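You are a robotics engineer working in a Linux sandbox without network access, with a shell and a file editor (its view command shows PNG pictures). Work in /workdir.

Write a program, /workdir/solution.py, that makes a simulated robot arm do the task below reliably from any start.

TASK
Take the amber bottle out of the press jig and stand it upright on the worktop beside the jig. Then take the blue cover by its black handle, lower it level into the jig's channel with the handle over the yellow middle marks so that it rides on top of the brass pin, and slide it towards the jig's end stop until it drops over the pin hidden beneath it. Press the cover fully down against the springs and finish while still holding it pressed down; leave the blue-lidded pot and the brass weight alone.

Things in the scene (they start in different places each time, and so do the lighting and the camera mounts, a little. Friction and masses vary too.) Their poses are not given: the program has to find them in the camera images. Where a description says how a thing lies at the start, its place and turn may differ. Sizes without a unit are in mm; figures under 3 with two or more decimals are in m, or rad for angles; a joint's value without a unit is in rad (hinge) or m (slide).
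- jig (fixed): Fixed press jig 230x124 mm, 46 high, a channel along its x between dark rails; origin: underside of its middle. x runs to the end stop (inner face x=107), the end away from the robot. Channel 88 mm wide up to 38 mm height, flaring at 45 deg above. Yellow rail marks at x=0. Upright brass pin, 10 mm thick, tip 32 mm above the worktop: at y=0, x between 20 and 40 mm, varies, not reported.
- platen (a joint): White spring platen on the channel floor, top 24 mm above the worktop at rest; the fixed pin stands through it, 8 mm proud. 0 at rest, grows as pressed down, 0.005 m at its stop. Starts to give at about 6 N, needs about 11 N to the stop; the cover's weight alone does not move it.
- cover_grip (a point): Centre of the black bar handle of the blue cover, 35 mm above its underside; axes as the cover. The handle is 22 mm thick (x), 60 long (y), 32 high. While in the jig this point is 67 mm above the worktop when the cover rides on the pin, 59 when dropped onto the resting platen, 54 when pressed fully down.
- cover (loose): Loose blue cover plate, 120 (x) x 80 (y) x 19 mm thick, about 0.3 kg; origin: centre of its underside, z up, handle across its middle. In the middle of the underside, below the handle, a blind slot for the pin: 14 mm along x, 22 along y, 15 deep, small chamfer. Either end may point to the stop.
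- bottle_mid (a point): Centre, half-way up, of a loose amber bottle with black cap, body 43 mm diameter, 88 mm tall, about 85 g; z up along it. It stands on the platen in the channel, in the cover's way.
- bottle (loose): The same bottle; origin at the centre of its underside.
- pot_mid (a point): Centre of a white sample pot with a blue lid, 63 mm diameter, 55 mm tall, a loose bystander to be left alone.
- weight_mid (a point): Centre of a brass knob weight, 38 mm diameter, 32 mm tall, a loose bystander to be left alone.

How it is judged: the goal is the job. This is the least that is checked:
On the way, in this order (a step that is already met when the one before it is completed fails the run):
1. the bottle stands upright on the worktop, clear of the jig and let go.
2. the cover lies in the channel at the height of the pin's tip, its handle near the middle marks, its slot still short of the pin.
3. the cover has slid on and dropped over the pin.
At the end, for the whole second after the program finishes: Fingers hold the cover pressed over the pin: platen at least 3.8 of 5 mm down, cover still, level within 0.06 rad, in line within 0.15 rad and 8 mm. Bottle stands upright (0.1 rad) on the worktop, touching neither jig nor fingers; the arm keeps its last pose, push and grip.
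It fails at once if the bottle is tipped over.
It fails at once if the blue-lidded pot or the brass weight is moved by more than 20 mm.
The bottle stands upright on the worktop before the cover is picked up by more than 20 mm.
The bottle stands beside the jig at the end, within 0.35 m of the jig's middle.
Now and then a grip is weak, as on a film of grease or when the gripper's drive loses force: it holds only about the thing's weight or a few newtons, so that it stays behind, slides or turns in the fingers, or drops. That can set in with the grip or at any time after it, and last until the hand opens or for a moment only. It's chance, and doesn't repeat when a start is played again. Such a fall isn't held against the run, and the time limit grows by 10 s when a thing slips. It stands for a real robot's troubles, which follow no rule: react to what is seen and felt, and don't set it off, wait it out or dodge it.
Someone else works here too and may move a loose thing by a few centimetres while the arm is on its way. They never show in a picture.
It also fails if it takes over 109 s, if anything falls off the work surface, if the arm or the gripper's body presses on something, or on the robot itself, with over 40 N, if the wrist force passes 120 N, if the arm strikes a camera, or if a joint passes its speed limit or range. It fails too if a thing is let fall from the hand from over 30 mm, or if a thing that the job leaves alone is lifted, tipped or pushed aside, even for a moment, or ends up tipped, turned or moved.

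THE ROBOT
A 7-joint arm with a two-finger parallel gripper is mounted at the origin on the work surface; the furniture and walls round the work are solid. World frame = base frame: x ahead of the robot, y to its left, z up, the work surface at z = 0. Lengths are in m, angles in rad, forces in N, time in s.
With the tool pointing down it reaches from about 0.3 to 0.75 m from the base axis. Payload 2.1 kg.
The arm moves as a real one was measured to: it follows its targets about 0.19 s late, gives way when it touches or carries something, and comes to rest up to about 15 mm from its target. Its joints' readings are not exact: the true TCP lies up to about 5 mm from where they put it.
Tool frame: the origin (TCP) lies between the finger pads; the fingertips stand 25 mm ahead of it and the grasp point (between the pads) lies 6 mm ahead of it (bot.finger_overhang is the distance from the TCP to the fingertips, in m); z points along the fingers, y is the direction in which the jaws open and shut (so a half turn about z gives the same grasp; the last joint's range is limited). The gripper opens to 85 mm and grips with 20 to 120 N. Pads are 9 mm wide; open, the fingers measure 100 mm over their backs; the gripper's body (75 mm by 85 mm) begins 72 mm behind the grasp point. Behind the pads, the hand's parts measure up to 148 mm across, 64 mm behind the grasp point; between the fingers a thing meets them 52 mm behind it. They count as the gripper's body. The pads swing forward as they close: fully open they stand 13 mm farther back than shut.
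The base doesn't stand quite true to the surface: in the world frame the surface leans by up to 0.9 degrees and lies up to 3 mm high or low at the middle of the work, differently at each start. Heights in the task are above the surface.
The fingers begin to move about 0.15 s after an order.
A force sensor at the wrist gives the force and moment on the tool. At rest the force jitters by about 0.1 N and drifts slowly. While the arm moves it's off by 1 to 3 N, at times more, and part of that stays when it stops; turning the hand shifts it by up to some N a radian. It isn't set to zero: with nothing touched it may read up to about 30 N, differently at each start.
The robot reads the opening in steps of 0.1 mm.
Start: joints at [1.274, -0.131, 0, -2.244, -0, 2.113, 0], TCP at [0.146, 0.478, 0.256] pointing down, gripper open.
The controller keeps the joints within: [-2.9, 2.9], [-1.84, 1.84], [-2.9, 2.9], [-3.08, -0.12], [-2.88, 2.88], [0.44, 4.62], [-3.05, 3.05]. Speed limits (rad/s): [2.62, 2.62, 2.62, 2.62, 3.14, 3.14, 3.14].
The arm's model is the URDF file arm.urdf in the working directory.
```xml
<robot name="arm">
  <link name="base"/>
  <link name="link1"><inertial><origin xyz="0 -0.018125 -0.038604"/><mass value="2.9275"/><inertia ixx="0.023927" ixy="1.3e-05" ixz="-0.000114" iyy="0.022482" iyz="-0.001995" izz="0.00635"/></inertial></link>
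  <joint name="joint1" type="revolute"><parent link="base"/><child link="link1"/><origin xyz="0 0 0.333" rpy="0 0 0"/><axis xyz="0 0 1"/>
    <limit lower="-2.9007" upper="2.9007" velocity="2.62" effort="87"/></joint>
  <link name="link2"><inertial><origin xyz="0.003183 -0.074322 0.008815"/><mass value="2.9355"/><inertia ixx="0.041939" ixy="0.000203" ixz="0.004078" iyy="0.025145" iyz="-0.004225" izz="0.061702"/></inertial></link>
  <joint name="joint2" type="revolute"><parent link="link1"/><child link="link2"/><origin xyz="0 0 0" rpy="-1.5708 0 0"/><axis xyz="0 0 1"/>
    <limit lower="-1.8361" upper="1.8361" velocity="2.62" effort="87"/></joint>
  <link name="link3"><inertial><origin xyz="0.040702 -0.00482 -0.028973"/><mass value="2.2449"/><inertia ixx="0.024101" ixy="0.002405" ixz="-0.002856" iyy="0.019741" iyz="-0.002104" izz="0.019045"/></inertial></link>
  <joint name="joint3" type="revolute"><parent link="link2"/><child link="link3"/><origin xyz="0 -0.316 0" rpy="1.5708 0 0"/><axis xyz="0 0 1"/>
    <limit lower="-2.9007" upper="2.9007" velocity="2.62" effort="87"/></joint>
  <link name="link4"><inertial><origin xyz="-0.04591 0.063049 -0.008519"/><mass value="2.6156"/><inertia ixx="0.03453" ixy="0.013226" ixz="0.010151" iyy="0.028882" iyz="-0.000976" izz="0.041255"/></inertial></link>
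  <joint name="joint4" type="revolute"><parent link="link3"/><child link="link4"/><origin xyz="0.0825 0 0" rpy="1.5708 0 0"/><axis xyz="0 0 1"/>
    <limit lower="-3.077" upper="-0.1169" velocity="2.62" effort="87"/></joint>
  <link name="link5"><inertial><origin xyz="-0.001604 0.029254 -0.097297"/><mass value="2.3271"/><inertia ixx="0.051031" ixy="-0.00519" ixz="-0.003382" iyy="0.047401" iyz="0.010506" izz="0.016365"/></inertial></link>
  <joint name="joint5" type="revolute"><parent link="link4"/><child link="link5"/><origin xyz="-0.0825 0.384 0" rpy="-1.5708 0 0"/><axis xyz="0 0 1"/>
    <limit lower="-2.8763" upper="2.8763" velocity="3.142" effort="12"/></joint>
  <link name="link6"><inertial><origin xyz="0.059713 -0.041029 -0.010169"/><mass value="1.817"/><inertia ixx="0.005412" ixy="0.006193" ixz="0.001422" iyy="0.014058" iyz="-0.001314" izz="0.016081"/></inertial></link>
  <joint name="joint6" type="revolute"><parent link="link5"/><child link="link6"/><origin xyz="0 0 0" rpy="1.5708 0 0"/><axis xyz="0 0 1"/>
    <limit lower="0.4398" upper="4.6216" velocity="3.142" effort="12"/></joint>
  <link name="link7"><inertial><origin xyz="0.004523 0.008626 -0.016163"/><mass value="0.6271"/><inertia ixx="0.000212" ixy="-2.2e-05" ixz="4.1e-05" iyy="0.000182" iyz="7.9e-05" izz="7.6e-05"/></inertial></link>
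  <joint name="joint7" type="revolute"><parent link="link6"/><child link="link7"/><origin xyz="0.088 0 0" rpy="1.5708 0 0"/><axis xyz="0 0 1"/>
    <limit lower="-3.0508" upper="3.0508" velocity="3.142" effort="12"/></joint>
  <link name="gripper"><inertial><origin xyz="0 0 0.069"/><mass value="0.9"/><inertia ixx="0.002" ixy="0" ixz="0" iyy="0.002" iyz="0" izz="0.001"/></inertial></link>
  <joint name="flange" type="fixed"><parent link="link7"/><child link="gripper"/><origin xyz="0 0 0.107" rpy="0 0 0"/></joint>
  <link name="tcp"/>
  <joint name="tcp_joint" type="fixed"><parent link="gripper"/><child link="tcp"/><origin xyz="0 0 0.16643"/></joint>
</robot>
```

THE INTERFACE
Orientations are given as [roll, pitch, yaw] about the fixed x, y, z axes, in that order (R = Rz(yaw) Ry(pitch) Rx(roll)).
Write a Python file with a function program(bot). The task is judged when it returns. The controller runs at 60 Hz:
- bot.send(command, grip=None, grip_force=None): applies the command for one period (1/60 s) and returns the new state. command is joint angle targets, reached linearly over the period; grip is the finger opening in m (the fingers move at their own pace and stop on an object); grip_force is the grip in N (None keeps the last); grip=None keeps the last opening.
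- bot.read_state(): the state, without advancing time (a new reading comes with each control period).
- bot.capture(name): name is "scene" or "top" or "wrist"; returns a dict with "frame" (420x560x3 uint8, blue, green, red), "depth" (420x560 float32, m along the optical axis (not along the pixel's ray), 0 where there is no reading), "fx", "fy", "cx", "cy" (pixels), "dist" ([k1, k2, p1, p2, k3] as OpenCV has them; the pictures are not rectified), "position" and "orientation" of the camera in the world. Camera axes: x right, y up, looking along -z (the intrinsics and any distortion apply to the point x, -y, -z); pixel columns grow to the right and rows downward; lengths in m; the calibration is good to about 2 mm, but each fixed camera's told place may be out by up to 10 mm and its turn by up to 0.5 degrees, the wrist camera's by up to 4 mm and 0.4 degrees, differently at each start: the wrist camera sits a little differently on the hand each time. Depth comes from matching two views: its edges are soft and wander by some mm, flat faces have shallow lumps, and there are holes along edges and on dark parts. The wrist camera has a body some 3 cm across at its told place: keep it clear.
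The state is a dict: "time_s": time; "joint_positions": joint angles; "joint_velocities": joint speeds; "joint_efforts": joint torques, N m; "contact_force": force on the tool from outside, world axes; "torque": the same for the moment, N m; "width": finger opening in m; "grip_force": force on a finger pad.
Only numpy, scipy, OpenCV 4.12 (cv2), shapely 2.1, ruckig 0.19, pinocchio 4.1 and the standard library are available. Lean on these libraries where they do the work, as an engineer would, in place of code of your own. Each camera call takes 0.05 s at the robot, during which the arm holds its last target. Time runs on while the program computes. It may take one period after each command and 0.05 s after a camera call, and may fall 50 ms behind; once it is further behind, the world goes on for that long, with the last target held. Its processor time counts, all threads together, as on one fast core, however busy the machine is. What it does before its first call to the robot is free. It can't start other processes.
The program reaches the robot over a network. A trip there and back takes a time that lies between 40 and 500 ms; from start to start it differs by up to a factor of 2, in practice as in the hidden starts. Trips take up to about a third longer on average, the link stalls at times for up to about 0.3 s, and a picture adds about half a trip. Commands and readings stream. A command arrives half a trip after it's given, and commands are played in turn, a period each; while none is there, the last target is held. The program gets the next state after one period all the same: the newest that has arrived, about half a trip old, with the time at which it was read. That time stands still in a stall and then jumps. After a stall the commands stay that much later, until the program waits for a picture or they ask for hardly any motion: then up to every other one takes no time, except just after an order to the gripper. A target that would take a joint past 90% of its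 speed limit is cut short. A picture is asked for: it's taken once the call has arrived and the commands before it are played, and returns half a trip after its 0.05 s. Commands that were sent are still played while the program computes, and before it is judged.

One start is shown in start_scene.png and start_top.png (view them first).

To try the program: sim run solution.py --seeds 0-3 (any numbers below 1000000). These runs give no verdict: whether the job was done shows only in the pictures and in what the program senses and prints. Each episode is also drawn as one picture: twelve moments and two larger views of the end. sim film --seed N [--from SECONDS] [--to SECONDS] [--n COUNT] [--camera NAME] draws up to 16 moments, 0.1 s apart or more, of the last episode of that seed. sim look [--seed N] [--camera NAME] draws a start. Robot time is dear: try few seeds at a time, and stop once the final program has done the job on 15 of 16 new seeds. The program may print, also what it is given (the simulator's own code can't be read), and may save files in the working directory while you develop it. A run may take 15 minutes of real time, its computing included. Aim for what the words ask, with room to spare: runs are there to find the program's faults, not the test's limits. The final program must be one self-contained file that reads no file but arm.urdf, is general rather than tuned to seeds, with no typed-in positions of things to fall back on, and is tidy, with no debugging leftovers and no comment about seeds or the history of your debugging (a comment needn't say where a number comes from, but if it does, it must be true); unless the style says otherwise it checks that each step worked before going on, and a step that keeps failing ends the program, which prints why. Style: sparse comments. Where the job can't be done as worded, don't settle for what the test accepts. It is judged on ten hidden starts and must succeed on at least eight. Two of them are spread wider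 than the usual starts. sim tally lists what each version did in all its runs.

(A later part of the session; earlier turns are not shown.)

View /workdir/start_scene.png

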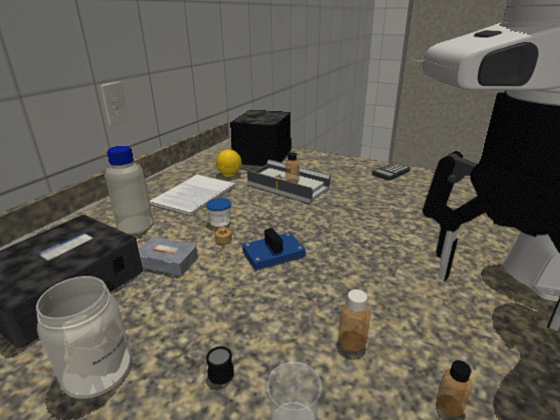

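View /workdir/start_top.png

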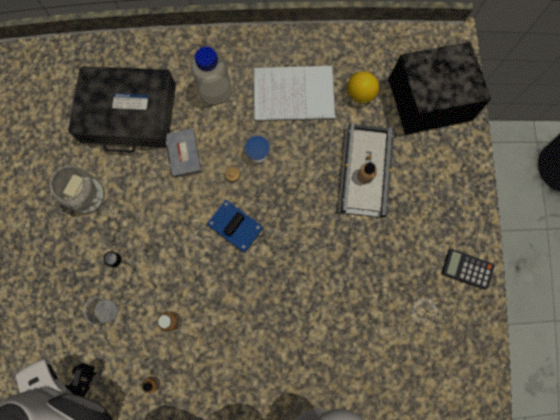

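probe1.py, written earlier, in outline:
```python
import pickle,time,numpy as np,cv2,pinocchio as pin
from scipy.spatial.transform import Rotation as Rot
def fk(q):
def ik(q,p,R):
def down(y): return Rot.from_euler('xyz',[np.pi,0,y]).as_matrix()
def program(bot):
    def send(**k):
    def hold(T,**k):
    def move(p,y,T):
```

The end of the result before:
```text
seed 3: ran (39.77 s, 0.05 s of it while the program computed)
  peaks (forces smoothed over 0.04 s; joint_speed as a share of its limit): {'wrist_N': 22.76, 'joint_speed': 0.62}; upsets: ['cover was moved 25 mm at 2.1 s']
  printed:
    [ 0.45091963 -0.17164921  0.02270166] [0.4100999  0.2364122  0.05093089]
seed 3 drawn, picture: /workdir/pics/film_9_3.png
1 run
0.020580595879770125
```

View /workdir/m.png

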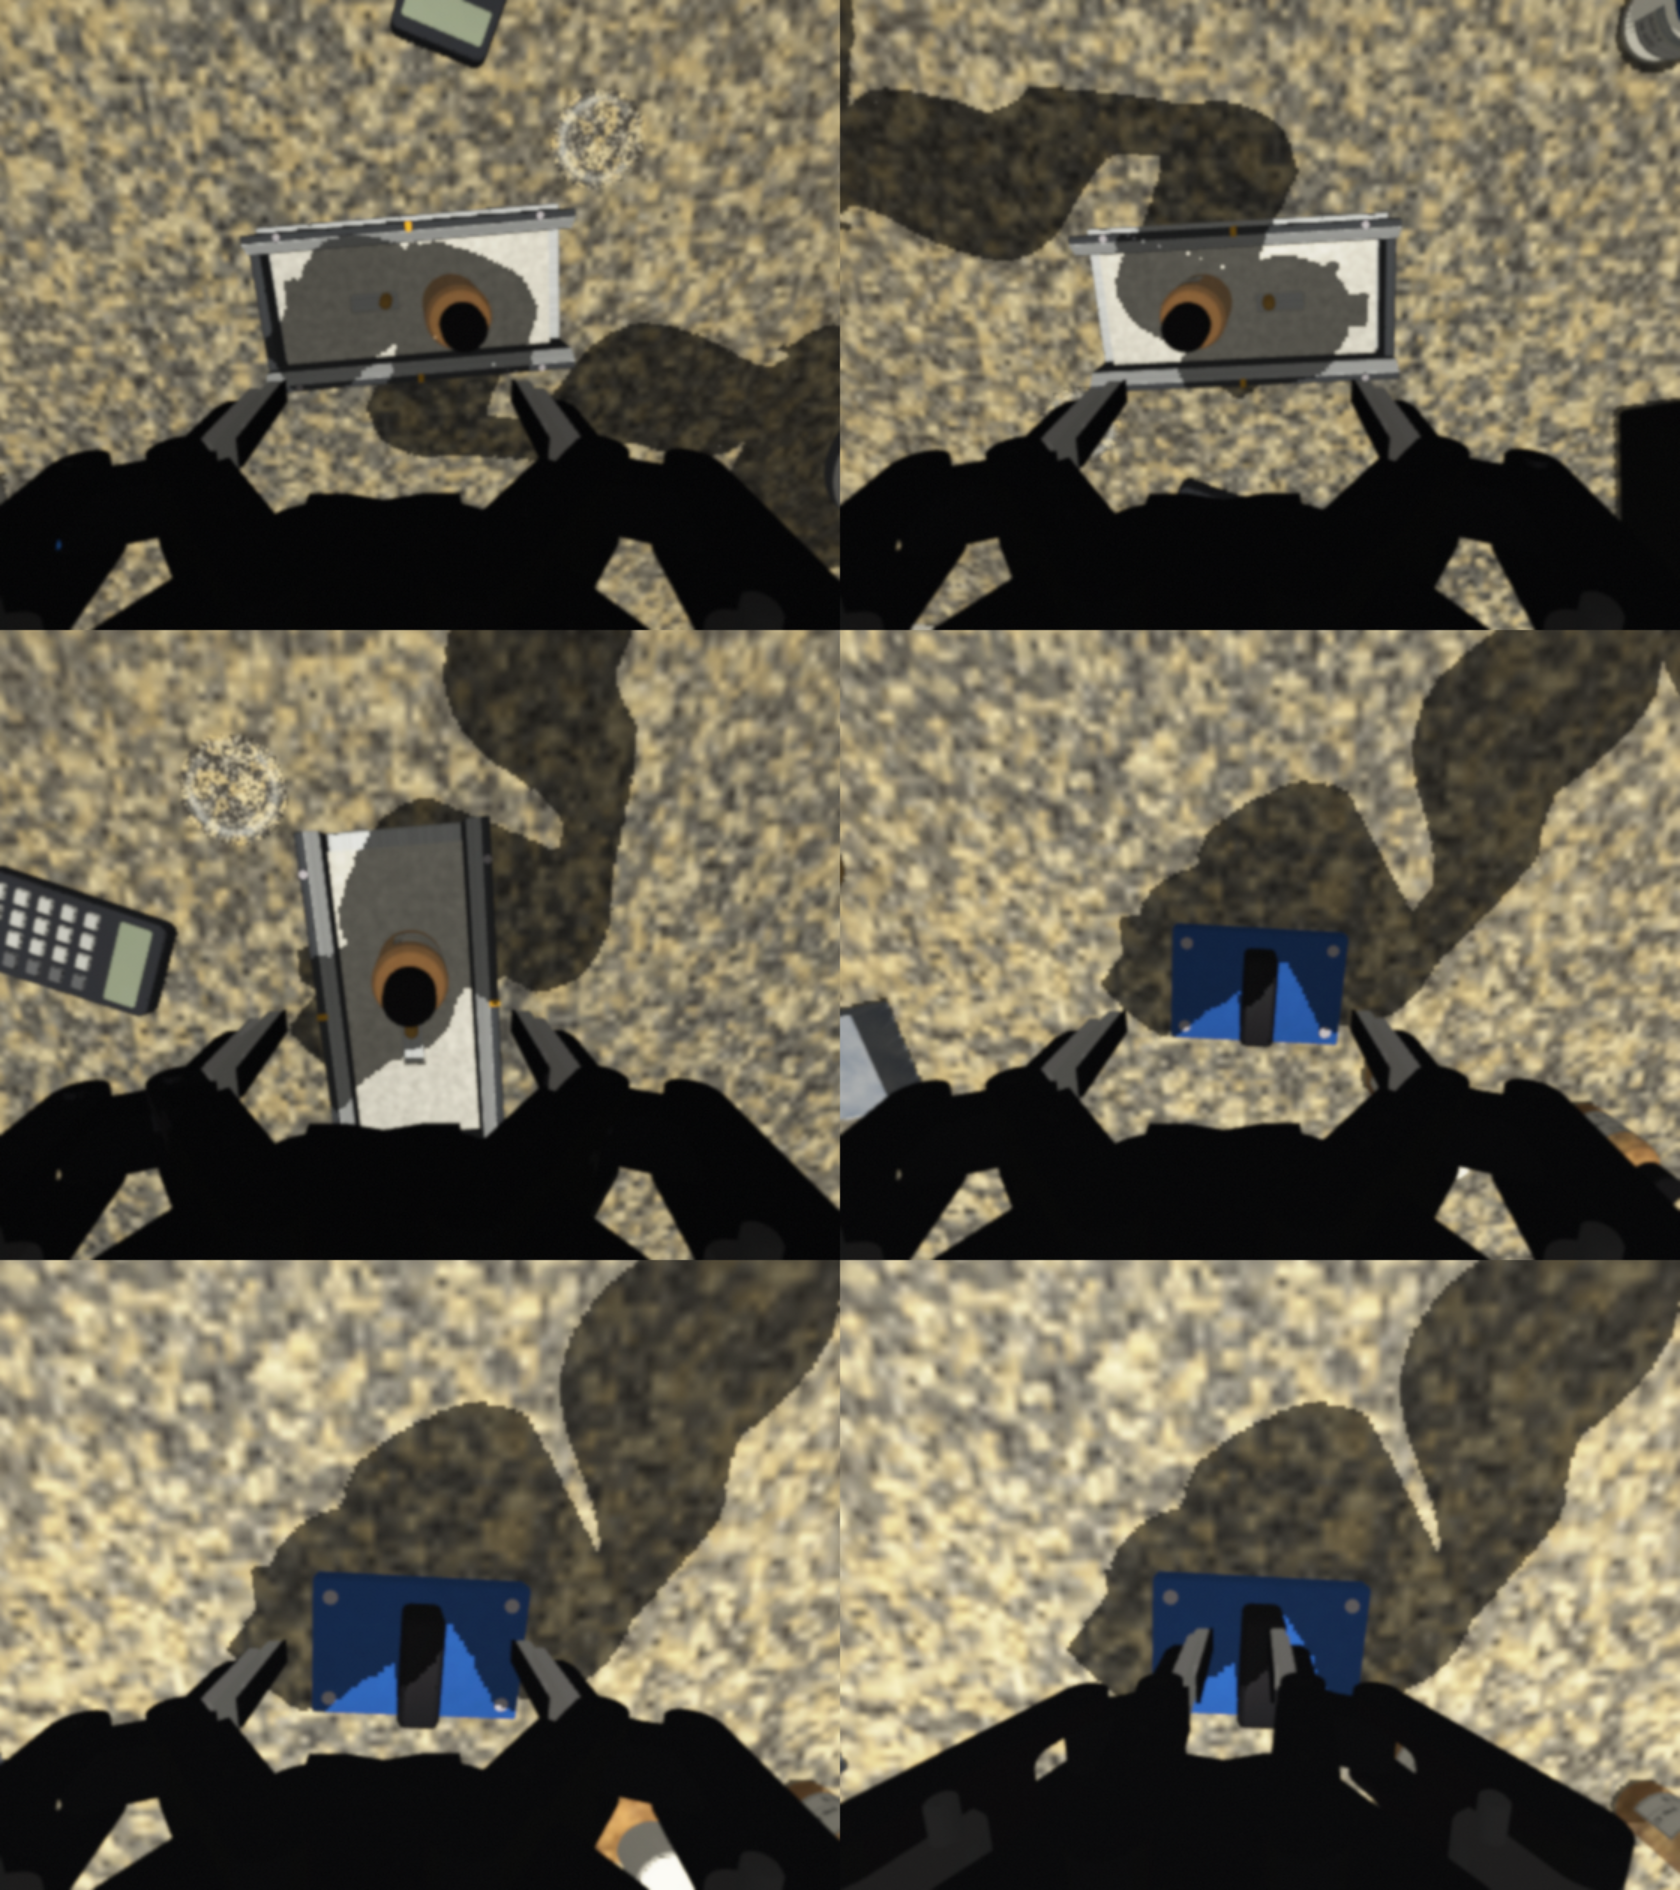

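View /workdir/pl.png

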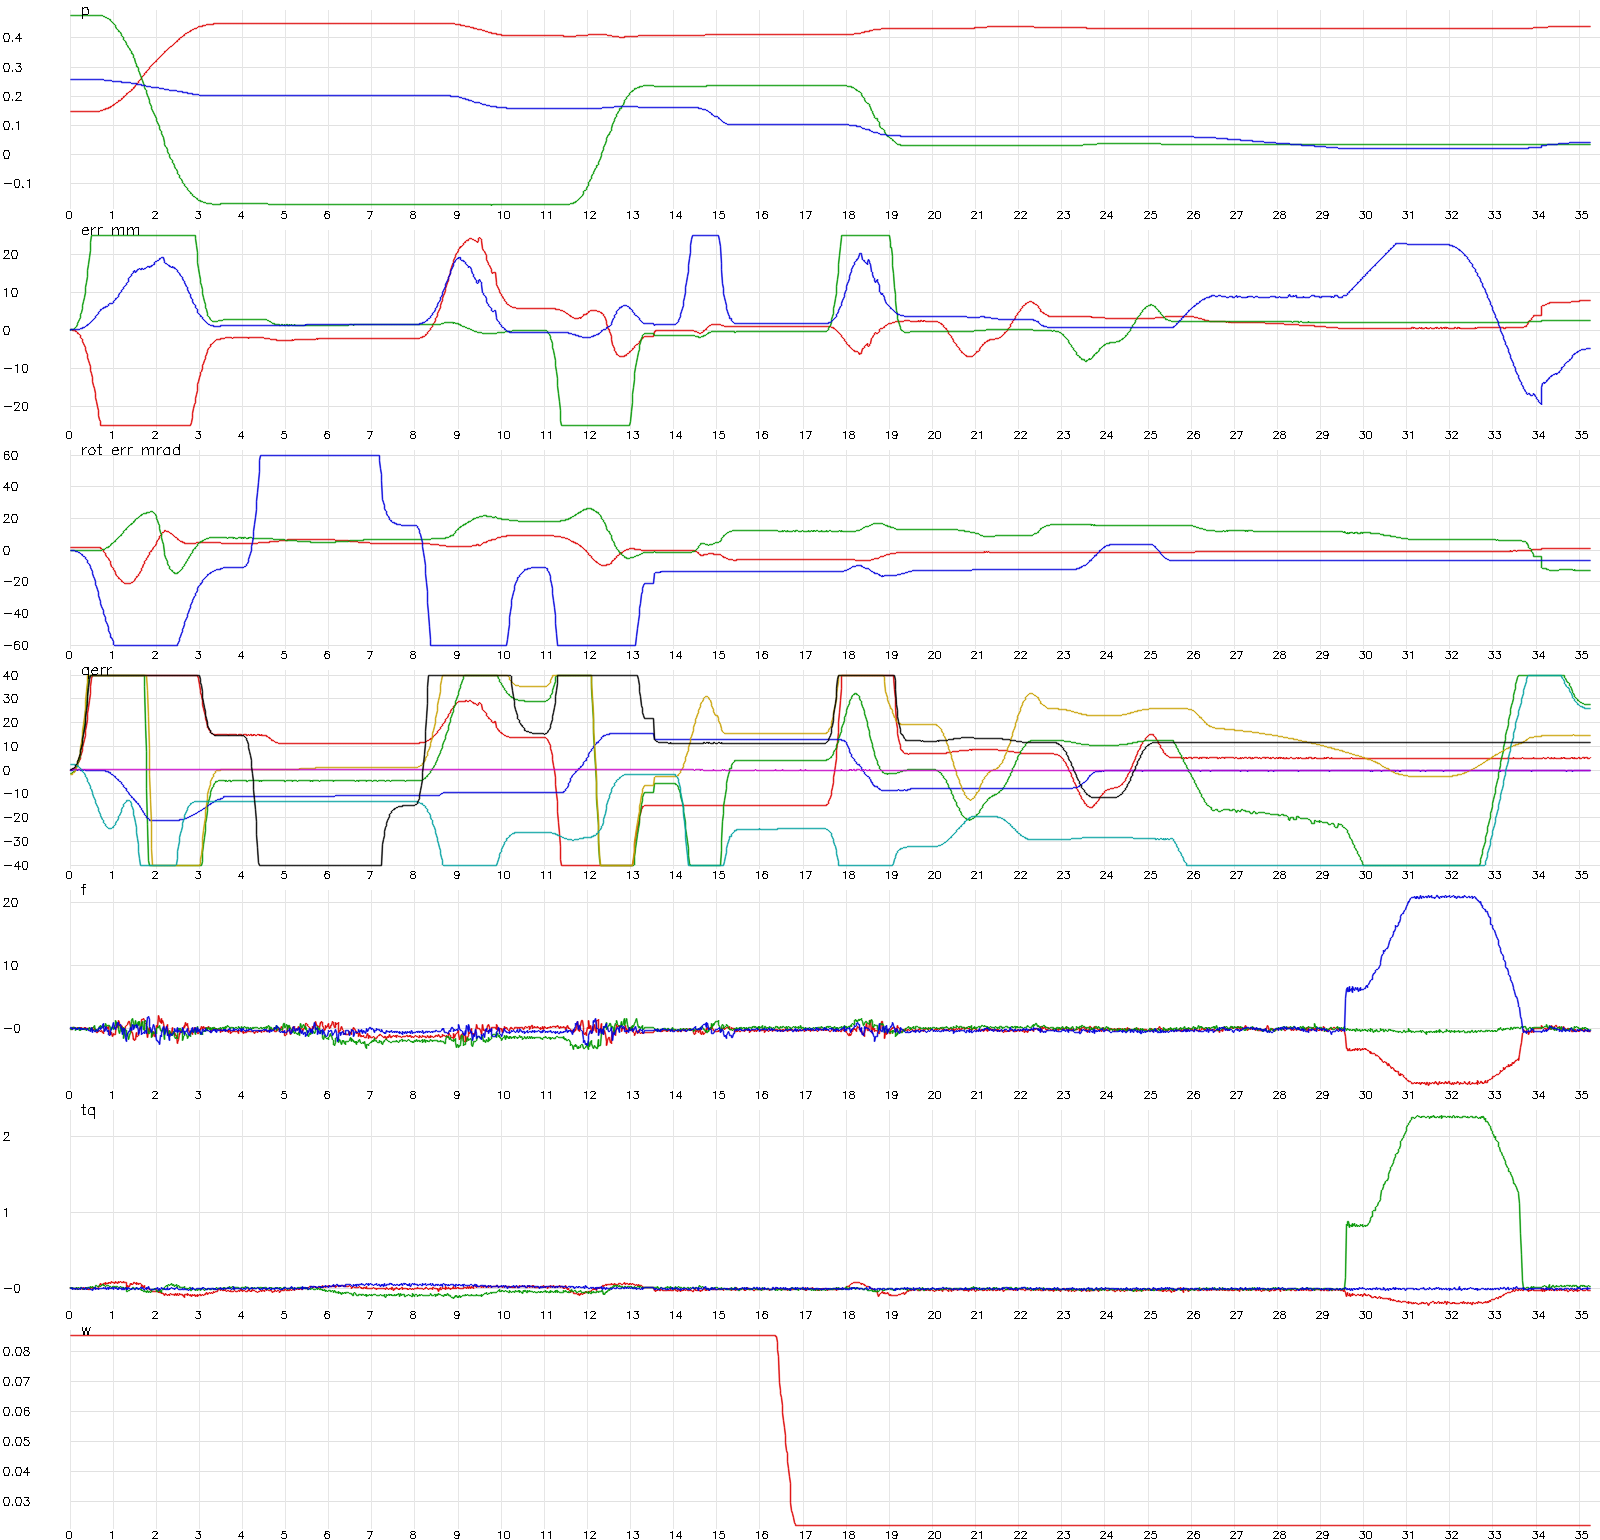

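```bash
cd /workdir; cat > an1.py <<'E'
from probe1 import *
log,pics=pickle.load(open('data/p1.pkl','rb'))
out=[]
for c in pics[2:7]:
    P=cloud(c);ok=(c['depth']>0)
    Q=P[ok&(abs(P[...,2])<.015)][::7];A=np.c_[Q[:,:2],np.ones(len(Q))];w=np.ones(len(Q),bool)
    for th in (.006,.003,.002,.002):
        k=np.linalg.lstsq(A[w],Q[w,2],rcond=None)[0];r=A@k-Q[:,2];w=abs(r)<th
    p,R=fk(c['s']['joint_positions'])
    print(k.round(4),r[w].std(),k@[.43,.03,1],(R.T@(c['position']-p)).round(4))
    h=P[...,2]-P[...,:2]@k[:2]-k[2]
    im=cv2.applyColorMap(np.clip((h+.005)/.065*255,0,255).astype(np.uint8),cv2.COLORMAP_TURBO);im[~ok]=0
    out.append(im)
    c['h']=h;c['P']=P
def sc(x,y,s,col=None):
    im=np.full((420,560,3),255,np.uint8);u=(280+x*s).astype(int);v=(400-y*s).astype(int);k=(u>=0)&(u<560)&(v>=0)&(v<420)
    for g in np.arange(-.2,.2,.01):
        cv2.line(im,(int(280+g*s),0),(int(280+g*s),420),(220,220,220));cv2.line(im,(0,int(400-g*s)),(560,int(400-g*s)),(220,220,220))
    im[v[k],u[k]]=0 if col is None else col[k];return im
c=pics[2];k=(c['depth']>0)&(c['h']>.035)&(c['h']<.05)&(np.linalg.norm(c['P'][...,:2]-[.45,-.17],axis=2)<.15)
r=cv2.minAreaRect(c['P'][k][:,:2].astype(np.float32));print(r);a=np.radians(r[2]);a=(a+np.pi/4)%(np.pi/2)-np.pi/4
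L=(c['P'][...,:2]-r[0])@np.array([[np.cos(a),-np.sin(a)],[np.sin(a),np.cos(a)]])
k=(c['depth']>0)&(abs(L[...,0])<.09);out.append(sc(L[k][:,1],c['h'][k],3400,c['frame'][k]))
k=(c['depth']>0)&(abs(L[...,1])<.03);out.append(sc(L[k][:,0],c['h'][k],2200,c['frame'][k]))
for c in (pics[1],):
    p,R=fk(c['s']['joint_positions']);T=(cloud(c)-p)@R;k=(c['depth']>0)&(T[...,2]<.05)
    out.append(sc(T[k][:,1],.04-T[k][:,2],4000));out.append(sc(T[k][:,0],.04-T[k][:,2],4000))
cv2.imwrite('m.png',np.vstack([np.hstack(out[i:i+3]) for i in (0,3,6)]))
t=np.array([l[1]['time_s'] for l in log]);print(np.unique(np.diff(t).round(3),return_counts=True))
fs=sorted(glob.glob('data/start*'));o=[]
for f in fs:
    d=pickle.load(open(f,'rb'));o.append(cv2.resize(d['wrist']['frame'][240:330,120:410],None,fx=3,fy=3,interpolation=cv2.INTER_CUBIC))
cv2.imwrite('pl.png',np.vstack([np.hstack(o[i:i+2]) for i in (0,2,4,6)]))
E
python3 an1.py
```

View /workdir/m.png

View /workdir/pl.png

View /workdir/pics/film_9_3.png

```text
[ 0.0188 -0.0012 -0.0126] 0.0007500127012706923 -0.004597701927217715 [-0.0656 -0.0069 -0.1458]
[ 0.0096 -0.0033 -0.0089] 0.0007467410807046026 -0.004826325684208327 [-0.0656 -0.0069 -0.1458]
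[ 0.0152 -0.0059 -0.0119] 0.000728578353903738 -0.005549212313571255 [-0.0656 -0.0069 -0.1458]
[ 0.0238  0.0014 -0.013 ] 0.000715757014681169 -0.002749420157683832 [-0.0656 -0.0069 -0.1458]
[ 0.0235  0.0021 -0.0131] 0.0006852914002875873 -0.0029653374928366727 [-0.0656 -0.0068 -0.1458]
((0.44341641664505005, -0.1591637283563614), (0.18062305450439453, 0.25271400809288025), 81.94773864746094)
(array([0.   , 0.008, 0.017, 0.025, 0.033, 0.042, 0.05 , 0.058, 0.067,
       0.083, 0.092, 0.167, 0.233, 0.342, 0.35 , 0.358, 0.367]), array([ 137,  182, 1602,   74,   54,   26,   14,    9,    6,    1,    1,
          1,    1,    1,    1,    1,    4]))
```

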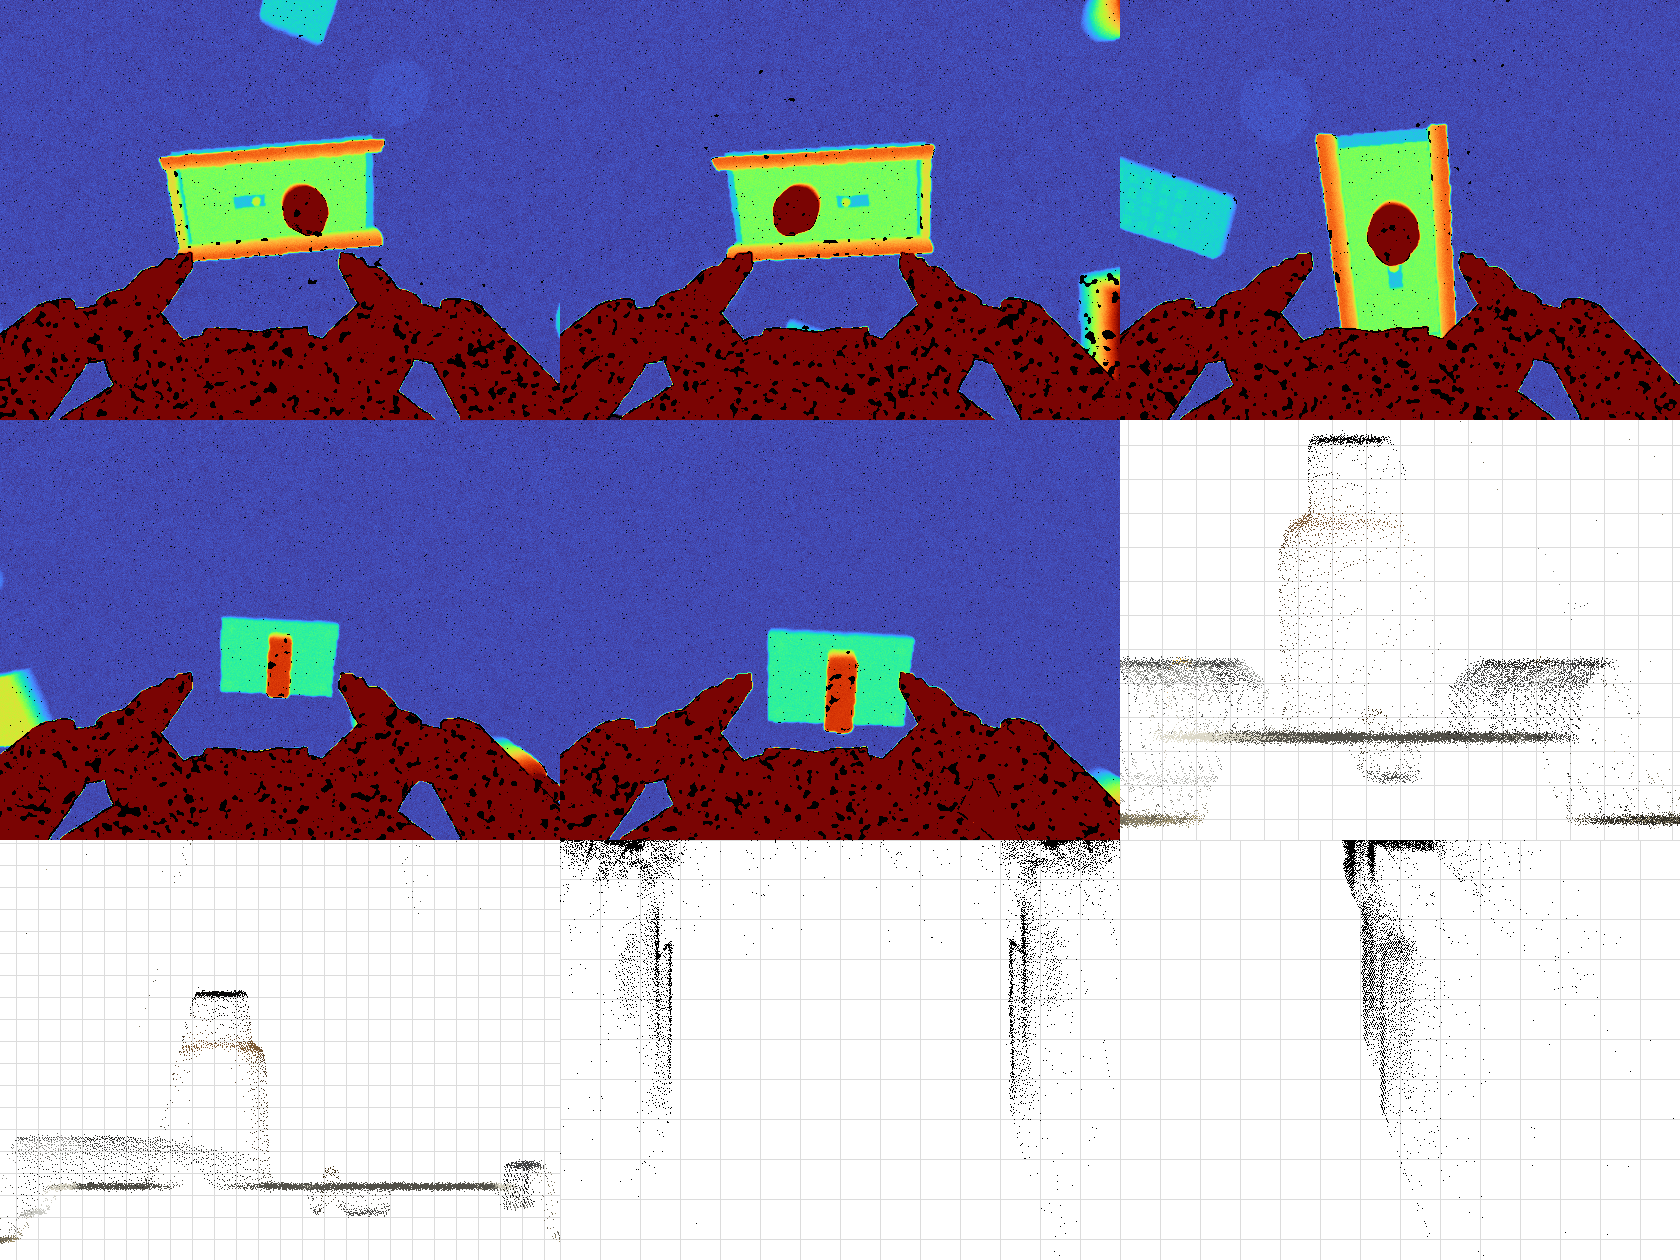

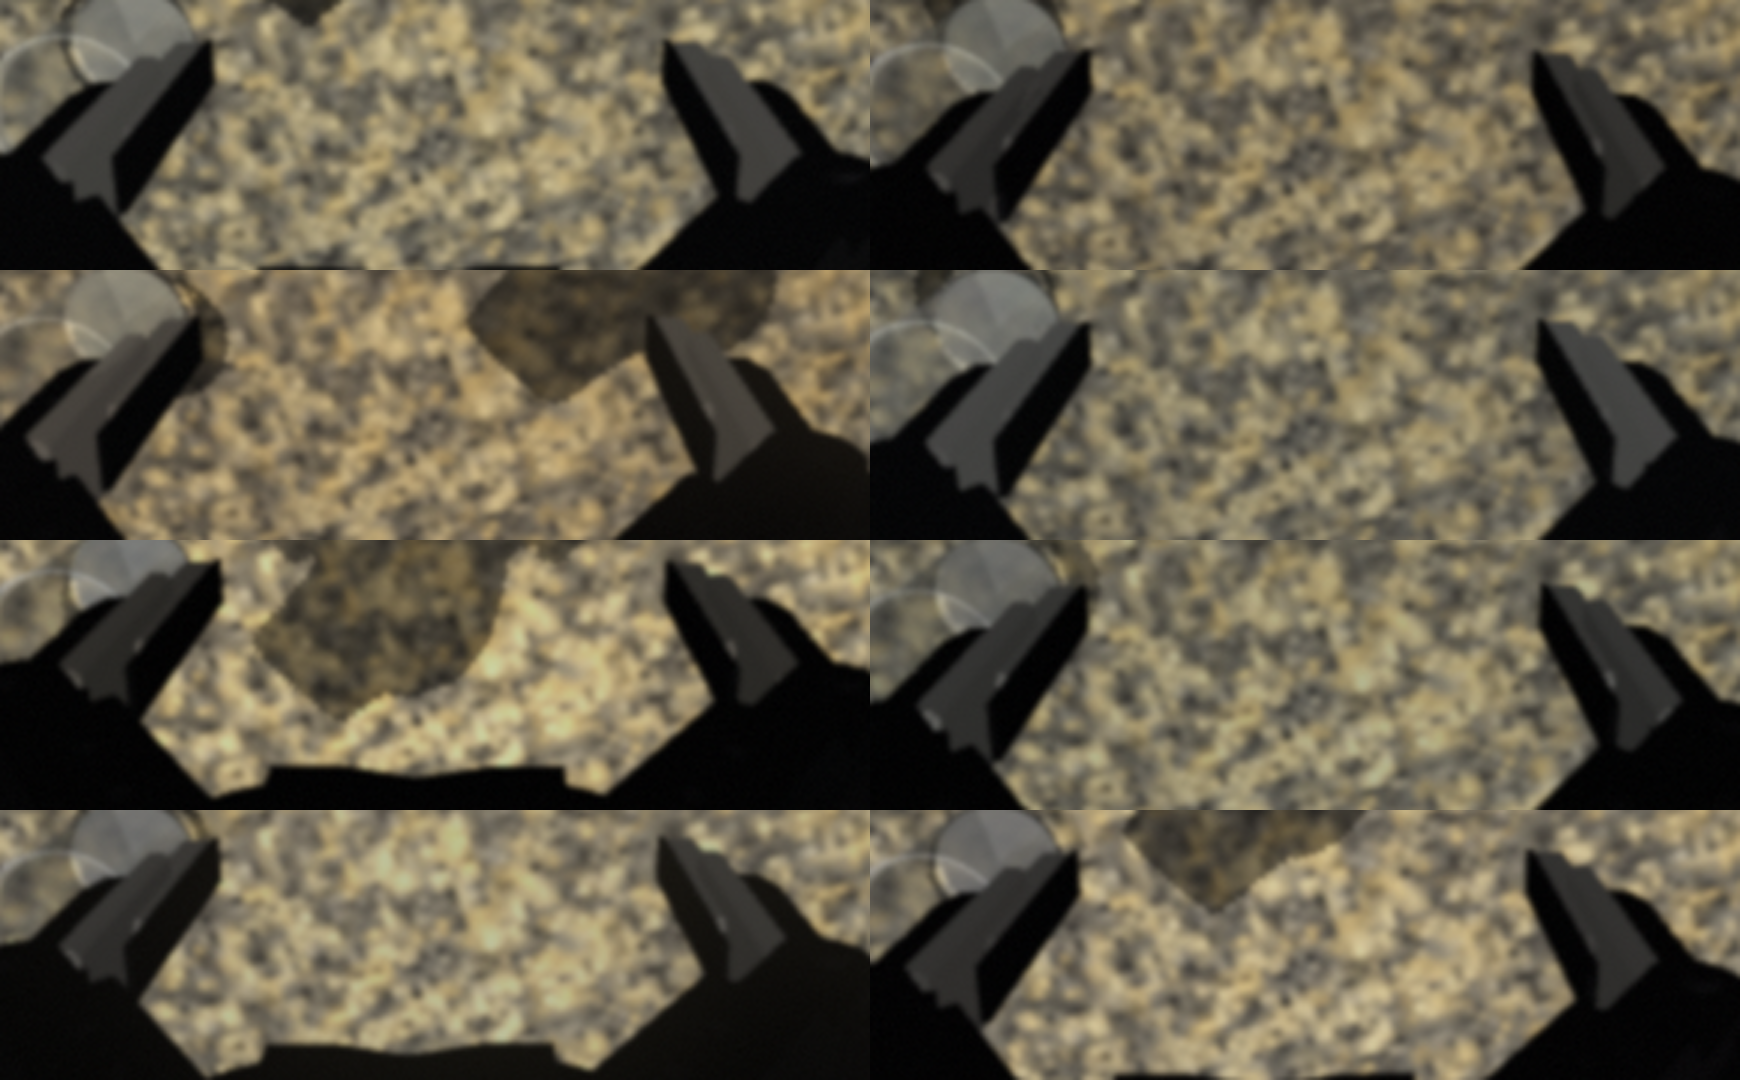

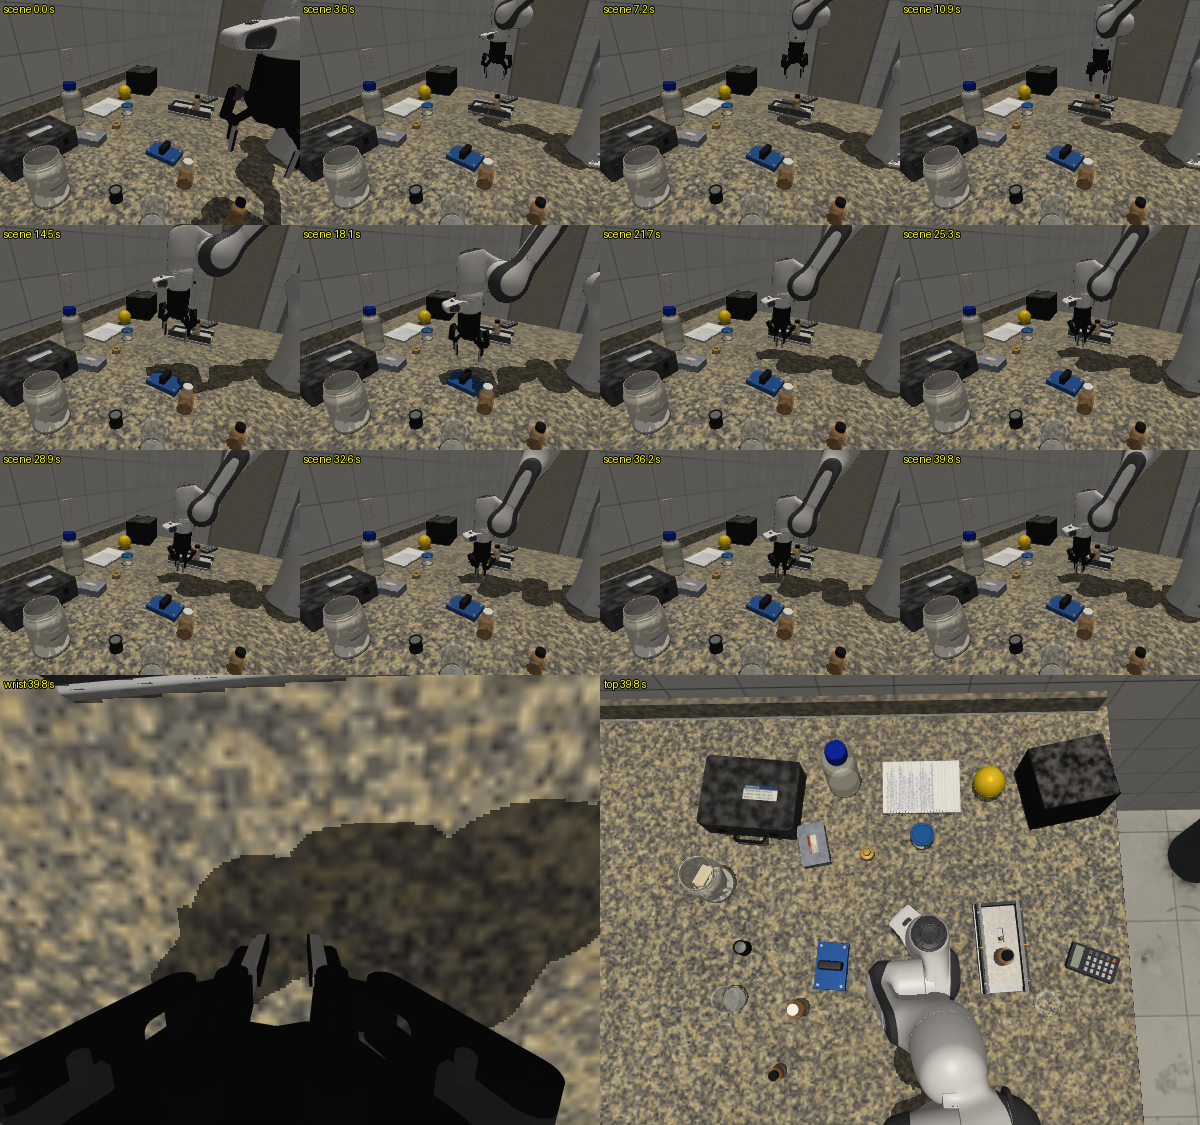

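```bash
cd /workdir; cat > an2.py <<'E'
from probe1 import *
log,pics=pickle.load(open('data/p1.pkl','rb'))
def sc(x,y,s,col=None,W=800,H=500):
    im=np.full((H,W,3),255,np.uint8);u=(W/2+x*s).astype(int);v=(H-20-y*s).astype(int);k=(u>=0)&(u<W)&(v>=0)&(v<H)
    for g in np.arange(-20,20)*.01:
        c=(220,220,220) if g else (150,150,255)
        cv2.line(im,(int(W/2+g*s),0),(int(W/2+g*s),H),c);cv2.line(im,(0,int(H-20-g*s)),(W,int(H-20-g*s)),c)
    im[v[k],u[k]]=0 if col is None else col[k];return im
Ls=[];Cs=[];B=[]
for i,c in enumerate(pics[2:5]):
    P=cloud(c);ok=(c['depth']>0)
    Q=P[ok&(abs(P[...,2])<.015)][::7];A=np.c_[Q[:,:2],np.ones(len(Q))];w=np.ones(len(Q),bool)
    for th in (.006,.003,.002,.002):
        k=np.linalg.lstsq(A[w],Q[w,2],rcond=None)[0];r=A@k-Q[:,2];w=abs(r)<th
    h=P[...,2]-P[...,:2]@k[:2]-k[2]
    cap=P[ok&(abs(h-.112)<.002)&(np.linalg.norm(P[...,:2]-[.41,-.17],axis=2)<.05)];cc=cap.mean(0);print('cap',cc,len(cap))
    B.append(np.c_[np.linalg.norm(P[ok][:,:2]-cc[:2],axis=1),h[ok]-.024])
    if i==2: break
    m_=cv2.morphologyEx((ok&(h>.036)&(h<.05)&(np.linalg.norm(P[...,:2]-[.45,-.17],axis=2)<.15)).astype(np.uint8),cv2.MORPH_OPEN,np.ones((3,3)))>0
    r=cv2.minAreaRect(P[m_][:,:2].astype(np.float32));print(r);a=np.radians(r[2]);a=(a+np.pi/4)%(np.pi/2)-np.pi/4
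    L=(P[ok][:,:2]-r[0])@np.array([[np.cos(a),-np.sin(a)],[np.sin(a),np.cos(a)]]);Ls.append(np.c_[L,h[ok]]);Cs.append(np.tile([255*i,0,255-255*i],(len(L),1)))
L=np.vstack(Ls);C=np.vstack(Cs);B=np.vstack(B)
k=(abs(L[:,0])<.09);a=sc(L[k,1],L[k,2],9000,C[k],1600)
k=(abs(L[:,1])<.03);b=sc(L[k,0],L[k,2],6000,C[k],1600,300)
c=pics[1];p,R=fk(c['s']['joint_positions']);T=(cloud(c)-p)@R;k=(c['depth']>0)&(T[...,2]<.05)&(abs(T[...,1])<.02)
d=np.hstack([sc(B[:,0],B[:,1],5000),sc(T[k][:,0],-.03-T[k][:,2],5000)])
k=(c['depth']>0)&(T[...,2]<.05)&(abs(T[...,1])>.035)
e=np.hstack([sc(T[k][:,1],.015-T[k][:,2],5000,H=600),sc(T[k][:,0],.015-T[k][:,2],5000,H=600)])
cv2.imwrite('m.png',np.vstack([a,b,d,e]))
E
python3 an2.py
```

View /workdir/m.png

```text
cap [ 0.41434148 -0.17036114  0.10710937] 587
((0.4426213502883911, -0.16890046000480652), (0.23500856757164001, 0.1199108362197876), 4.013735771179199)
cap [ 0.41326356 -0.16839925  0.10741992] 635
((0.4401860237121582, -0.17280492186546326), (0.2339114546775818, 0.11966206878423691), 4.15786075592041)
cap [ 0.41248122 -0.16845212  0.10715109] 901
```

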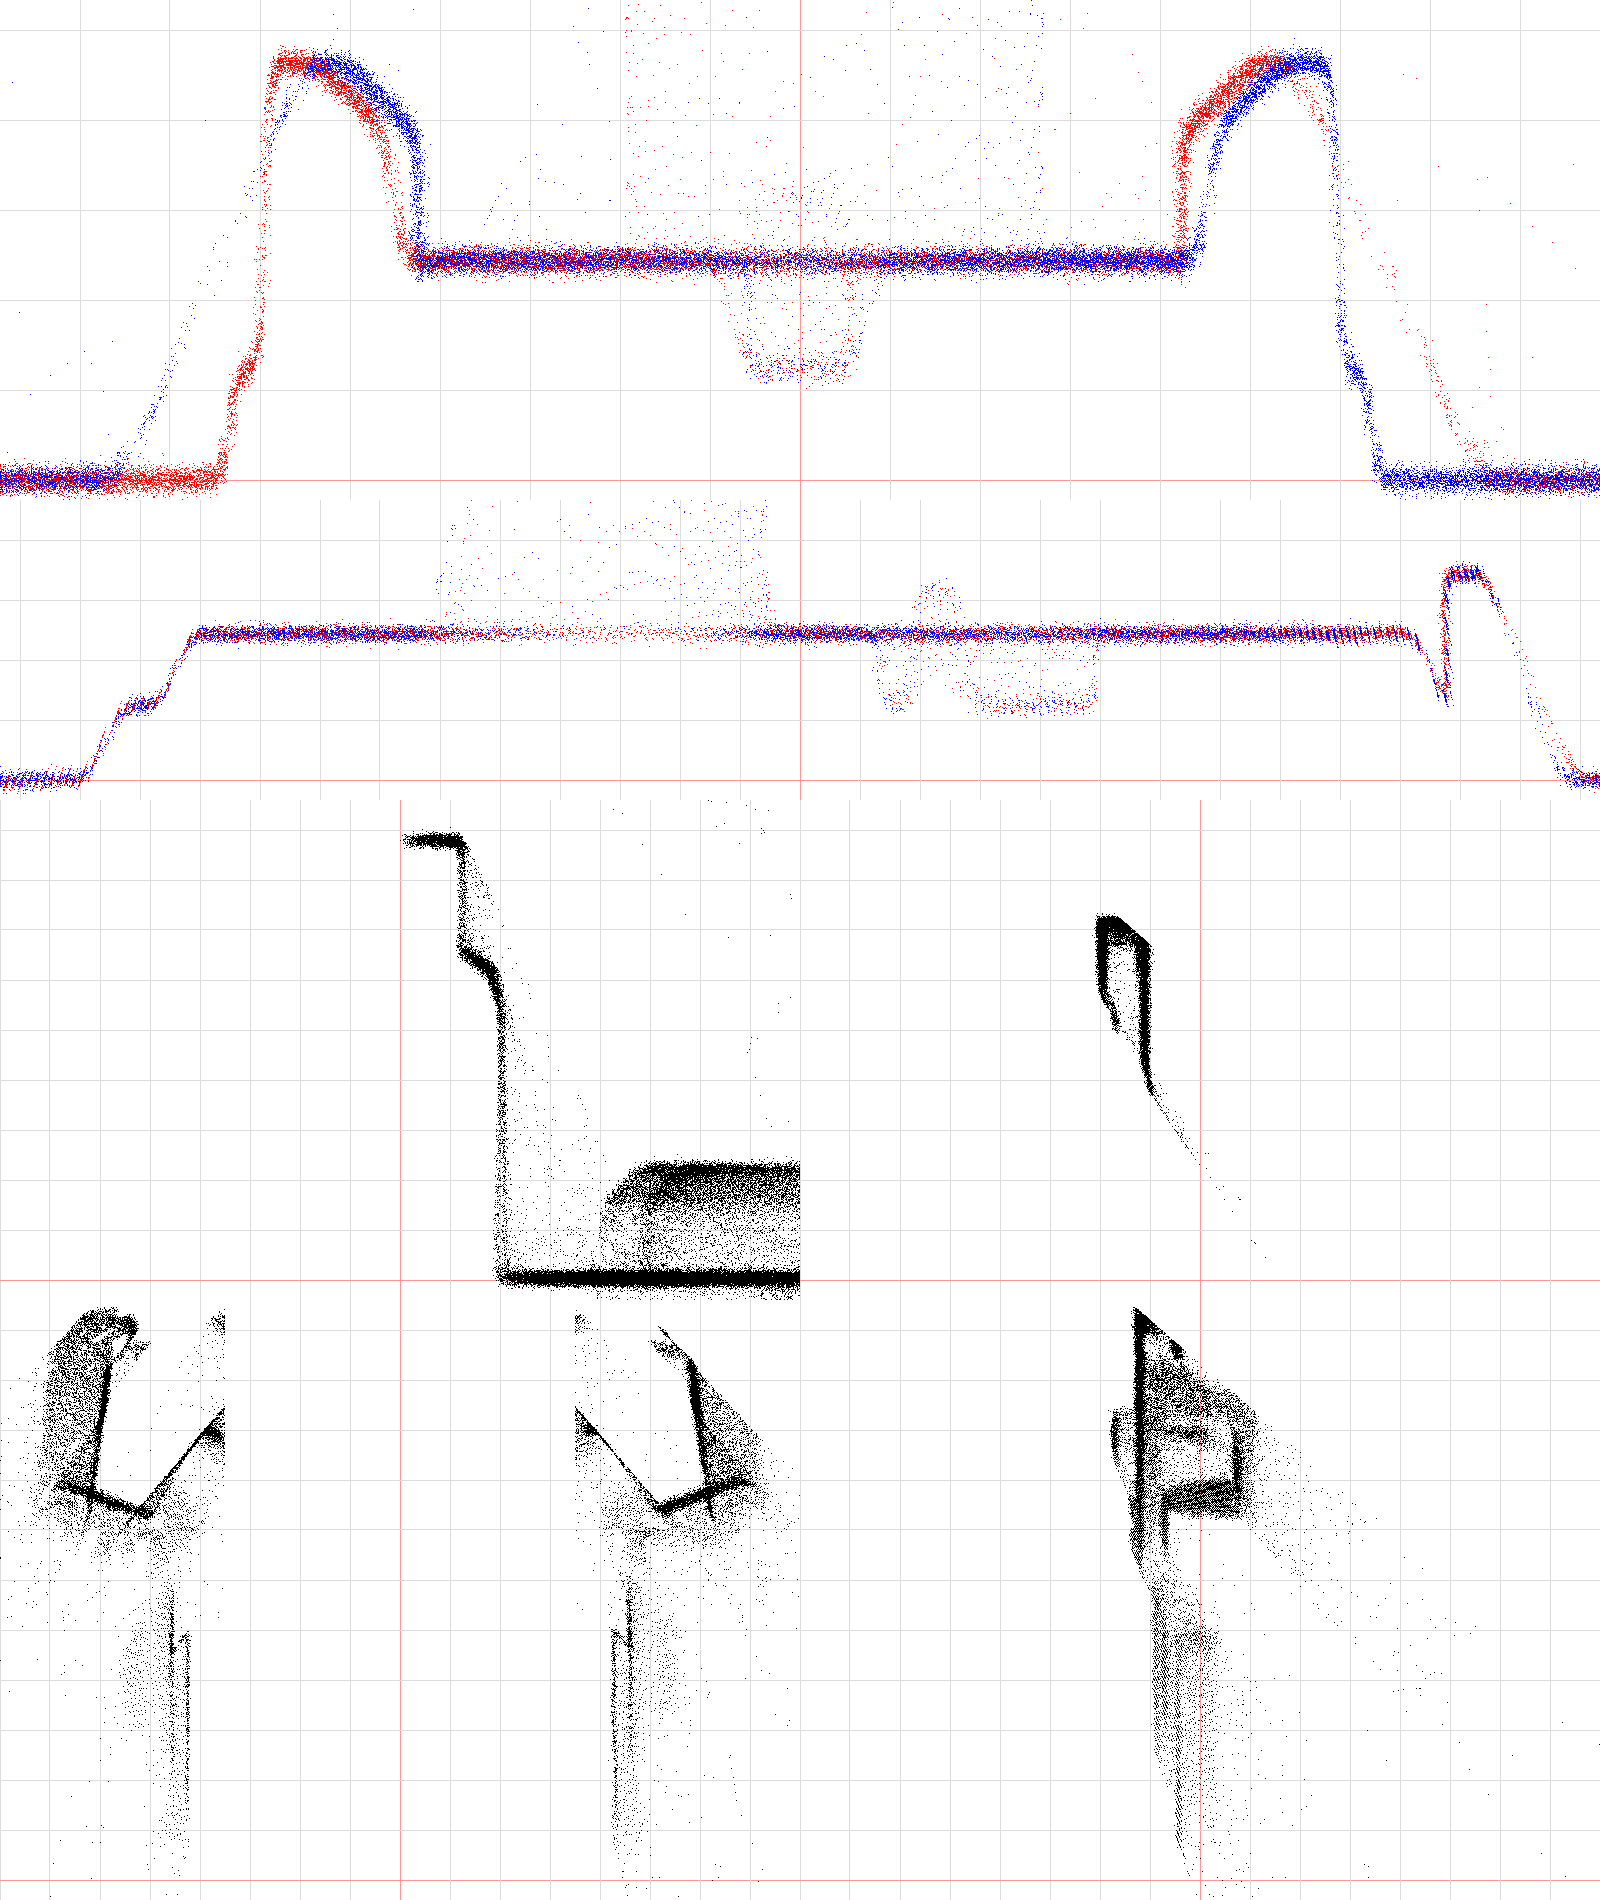

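```bash
cd /workdir; cat > an3.py <<'E'
from probe1 import *
def mode(v,w=.0007):
    v=np.sort(v);n=np.searchsorted(v,v+w)-np.arange(len(v));i=n.argmax();return v[i:i+n[i]].mean()
for f in sorted(glob.glob('data/start*')):
    d=pickle.load(open(f,'rb'));c=d['wrist'];p,R=fk(d['s']['joint_positions']);T=((cloud(c)-p)@R)[c['depth']>0]
    Fi=T[(T[:,2]>-.03)&(T[:,2]<0)&(abs(T[:,0])<.02)]
    l=np.percentile(Fi[Fi[:,1]<0,1],88);r=np.percentile(Fi[Fi[:,1]>0,1],12);dy=(l+r)/2
    x=np.percentile(Fi[:,0],10)
    T=T-[x+.0075,dy,0]
    K=T[(abs(abs(T[:,1])-.058)<.004)&(abs(T[:,0])<.005)&(abs(T[:,2]+.061)<.012)]
    dark=c['depth'];g=cv2.morphologyEx((c['frame'].max(2)<32).astype(np.uint8),cv2.MORPH_OPEN,np.ones((3,3)))
    print('gap %.1f dy %.1f x %.1f z %.1f n %d'%((r-l)*1e3,dy*1e3,x*1e3,np.median(K[:,2])*1e3,len(K)),[round(np.median(K[K[:,1]*s>0,2])*1e3,1) for s in (1,-1)], 'link x %.1f'%(1e3*mode(T[(abs(T[:,1])>.04)&(T[:,2]<-.06),0])))
E
python3 an3.py
```

```text
gap 85.3 dy 0.2 x -8.5 z -61.0 n 1321 [np.float64(-61.4), np.float64(-60.7)] link x -11.0
gap 85.4 dy -0.1 x -5.5 z -58.6 n 1341 [np.float64(-58.4), np.float64(-58.8)] link x -10.7
gap 85.4 dy 3.0 x -6.7 z -59.9 n 1399 [np.float64(-60.1), np.float64(-59.8)] link x -11.1
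gap 85.5 dy -0.9 x -6.0 z -60.1 n 1169 [np.float64(-60.5), np.float64(-59.7)] link x -11.0
gap 85.2 dy -0.6 x -11.3 z -57.9 n 1350 [np.float64(-57.9), np.float64(-57.9)] link x -10.8
gap 85.4 dy -0.8 x -8.1 z -62.3 n 1465 [np.float64(-62.6), np.float64(-62.0)] link x -11.1
gap 85.9 dy 0.2 x -9.1 z -56.0 n 1457 [np.float64(-56.3), np.float64(-55.8)] link x -11.0
gap 85.4 dy 1.5 x -8.3 z -60.4 n 1229 [np.float64(-60.4), np.float64(-60.4)] link x -11.2
```

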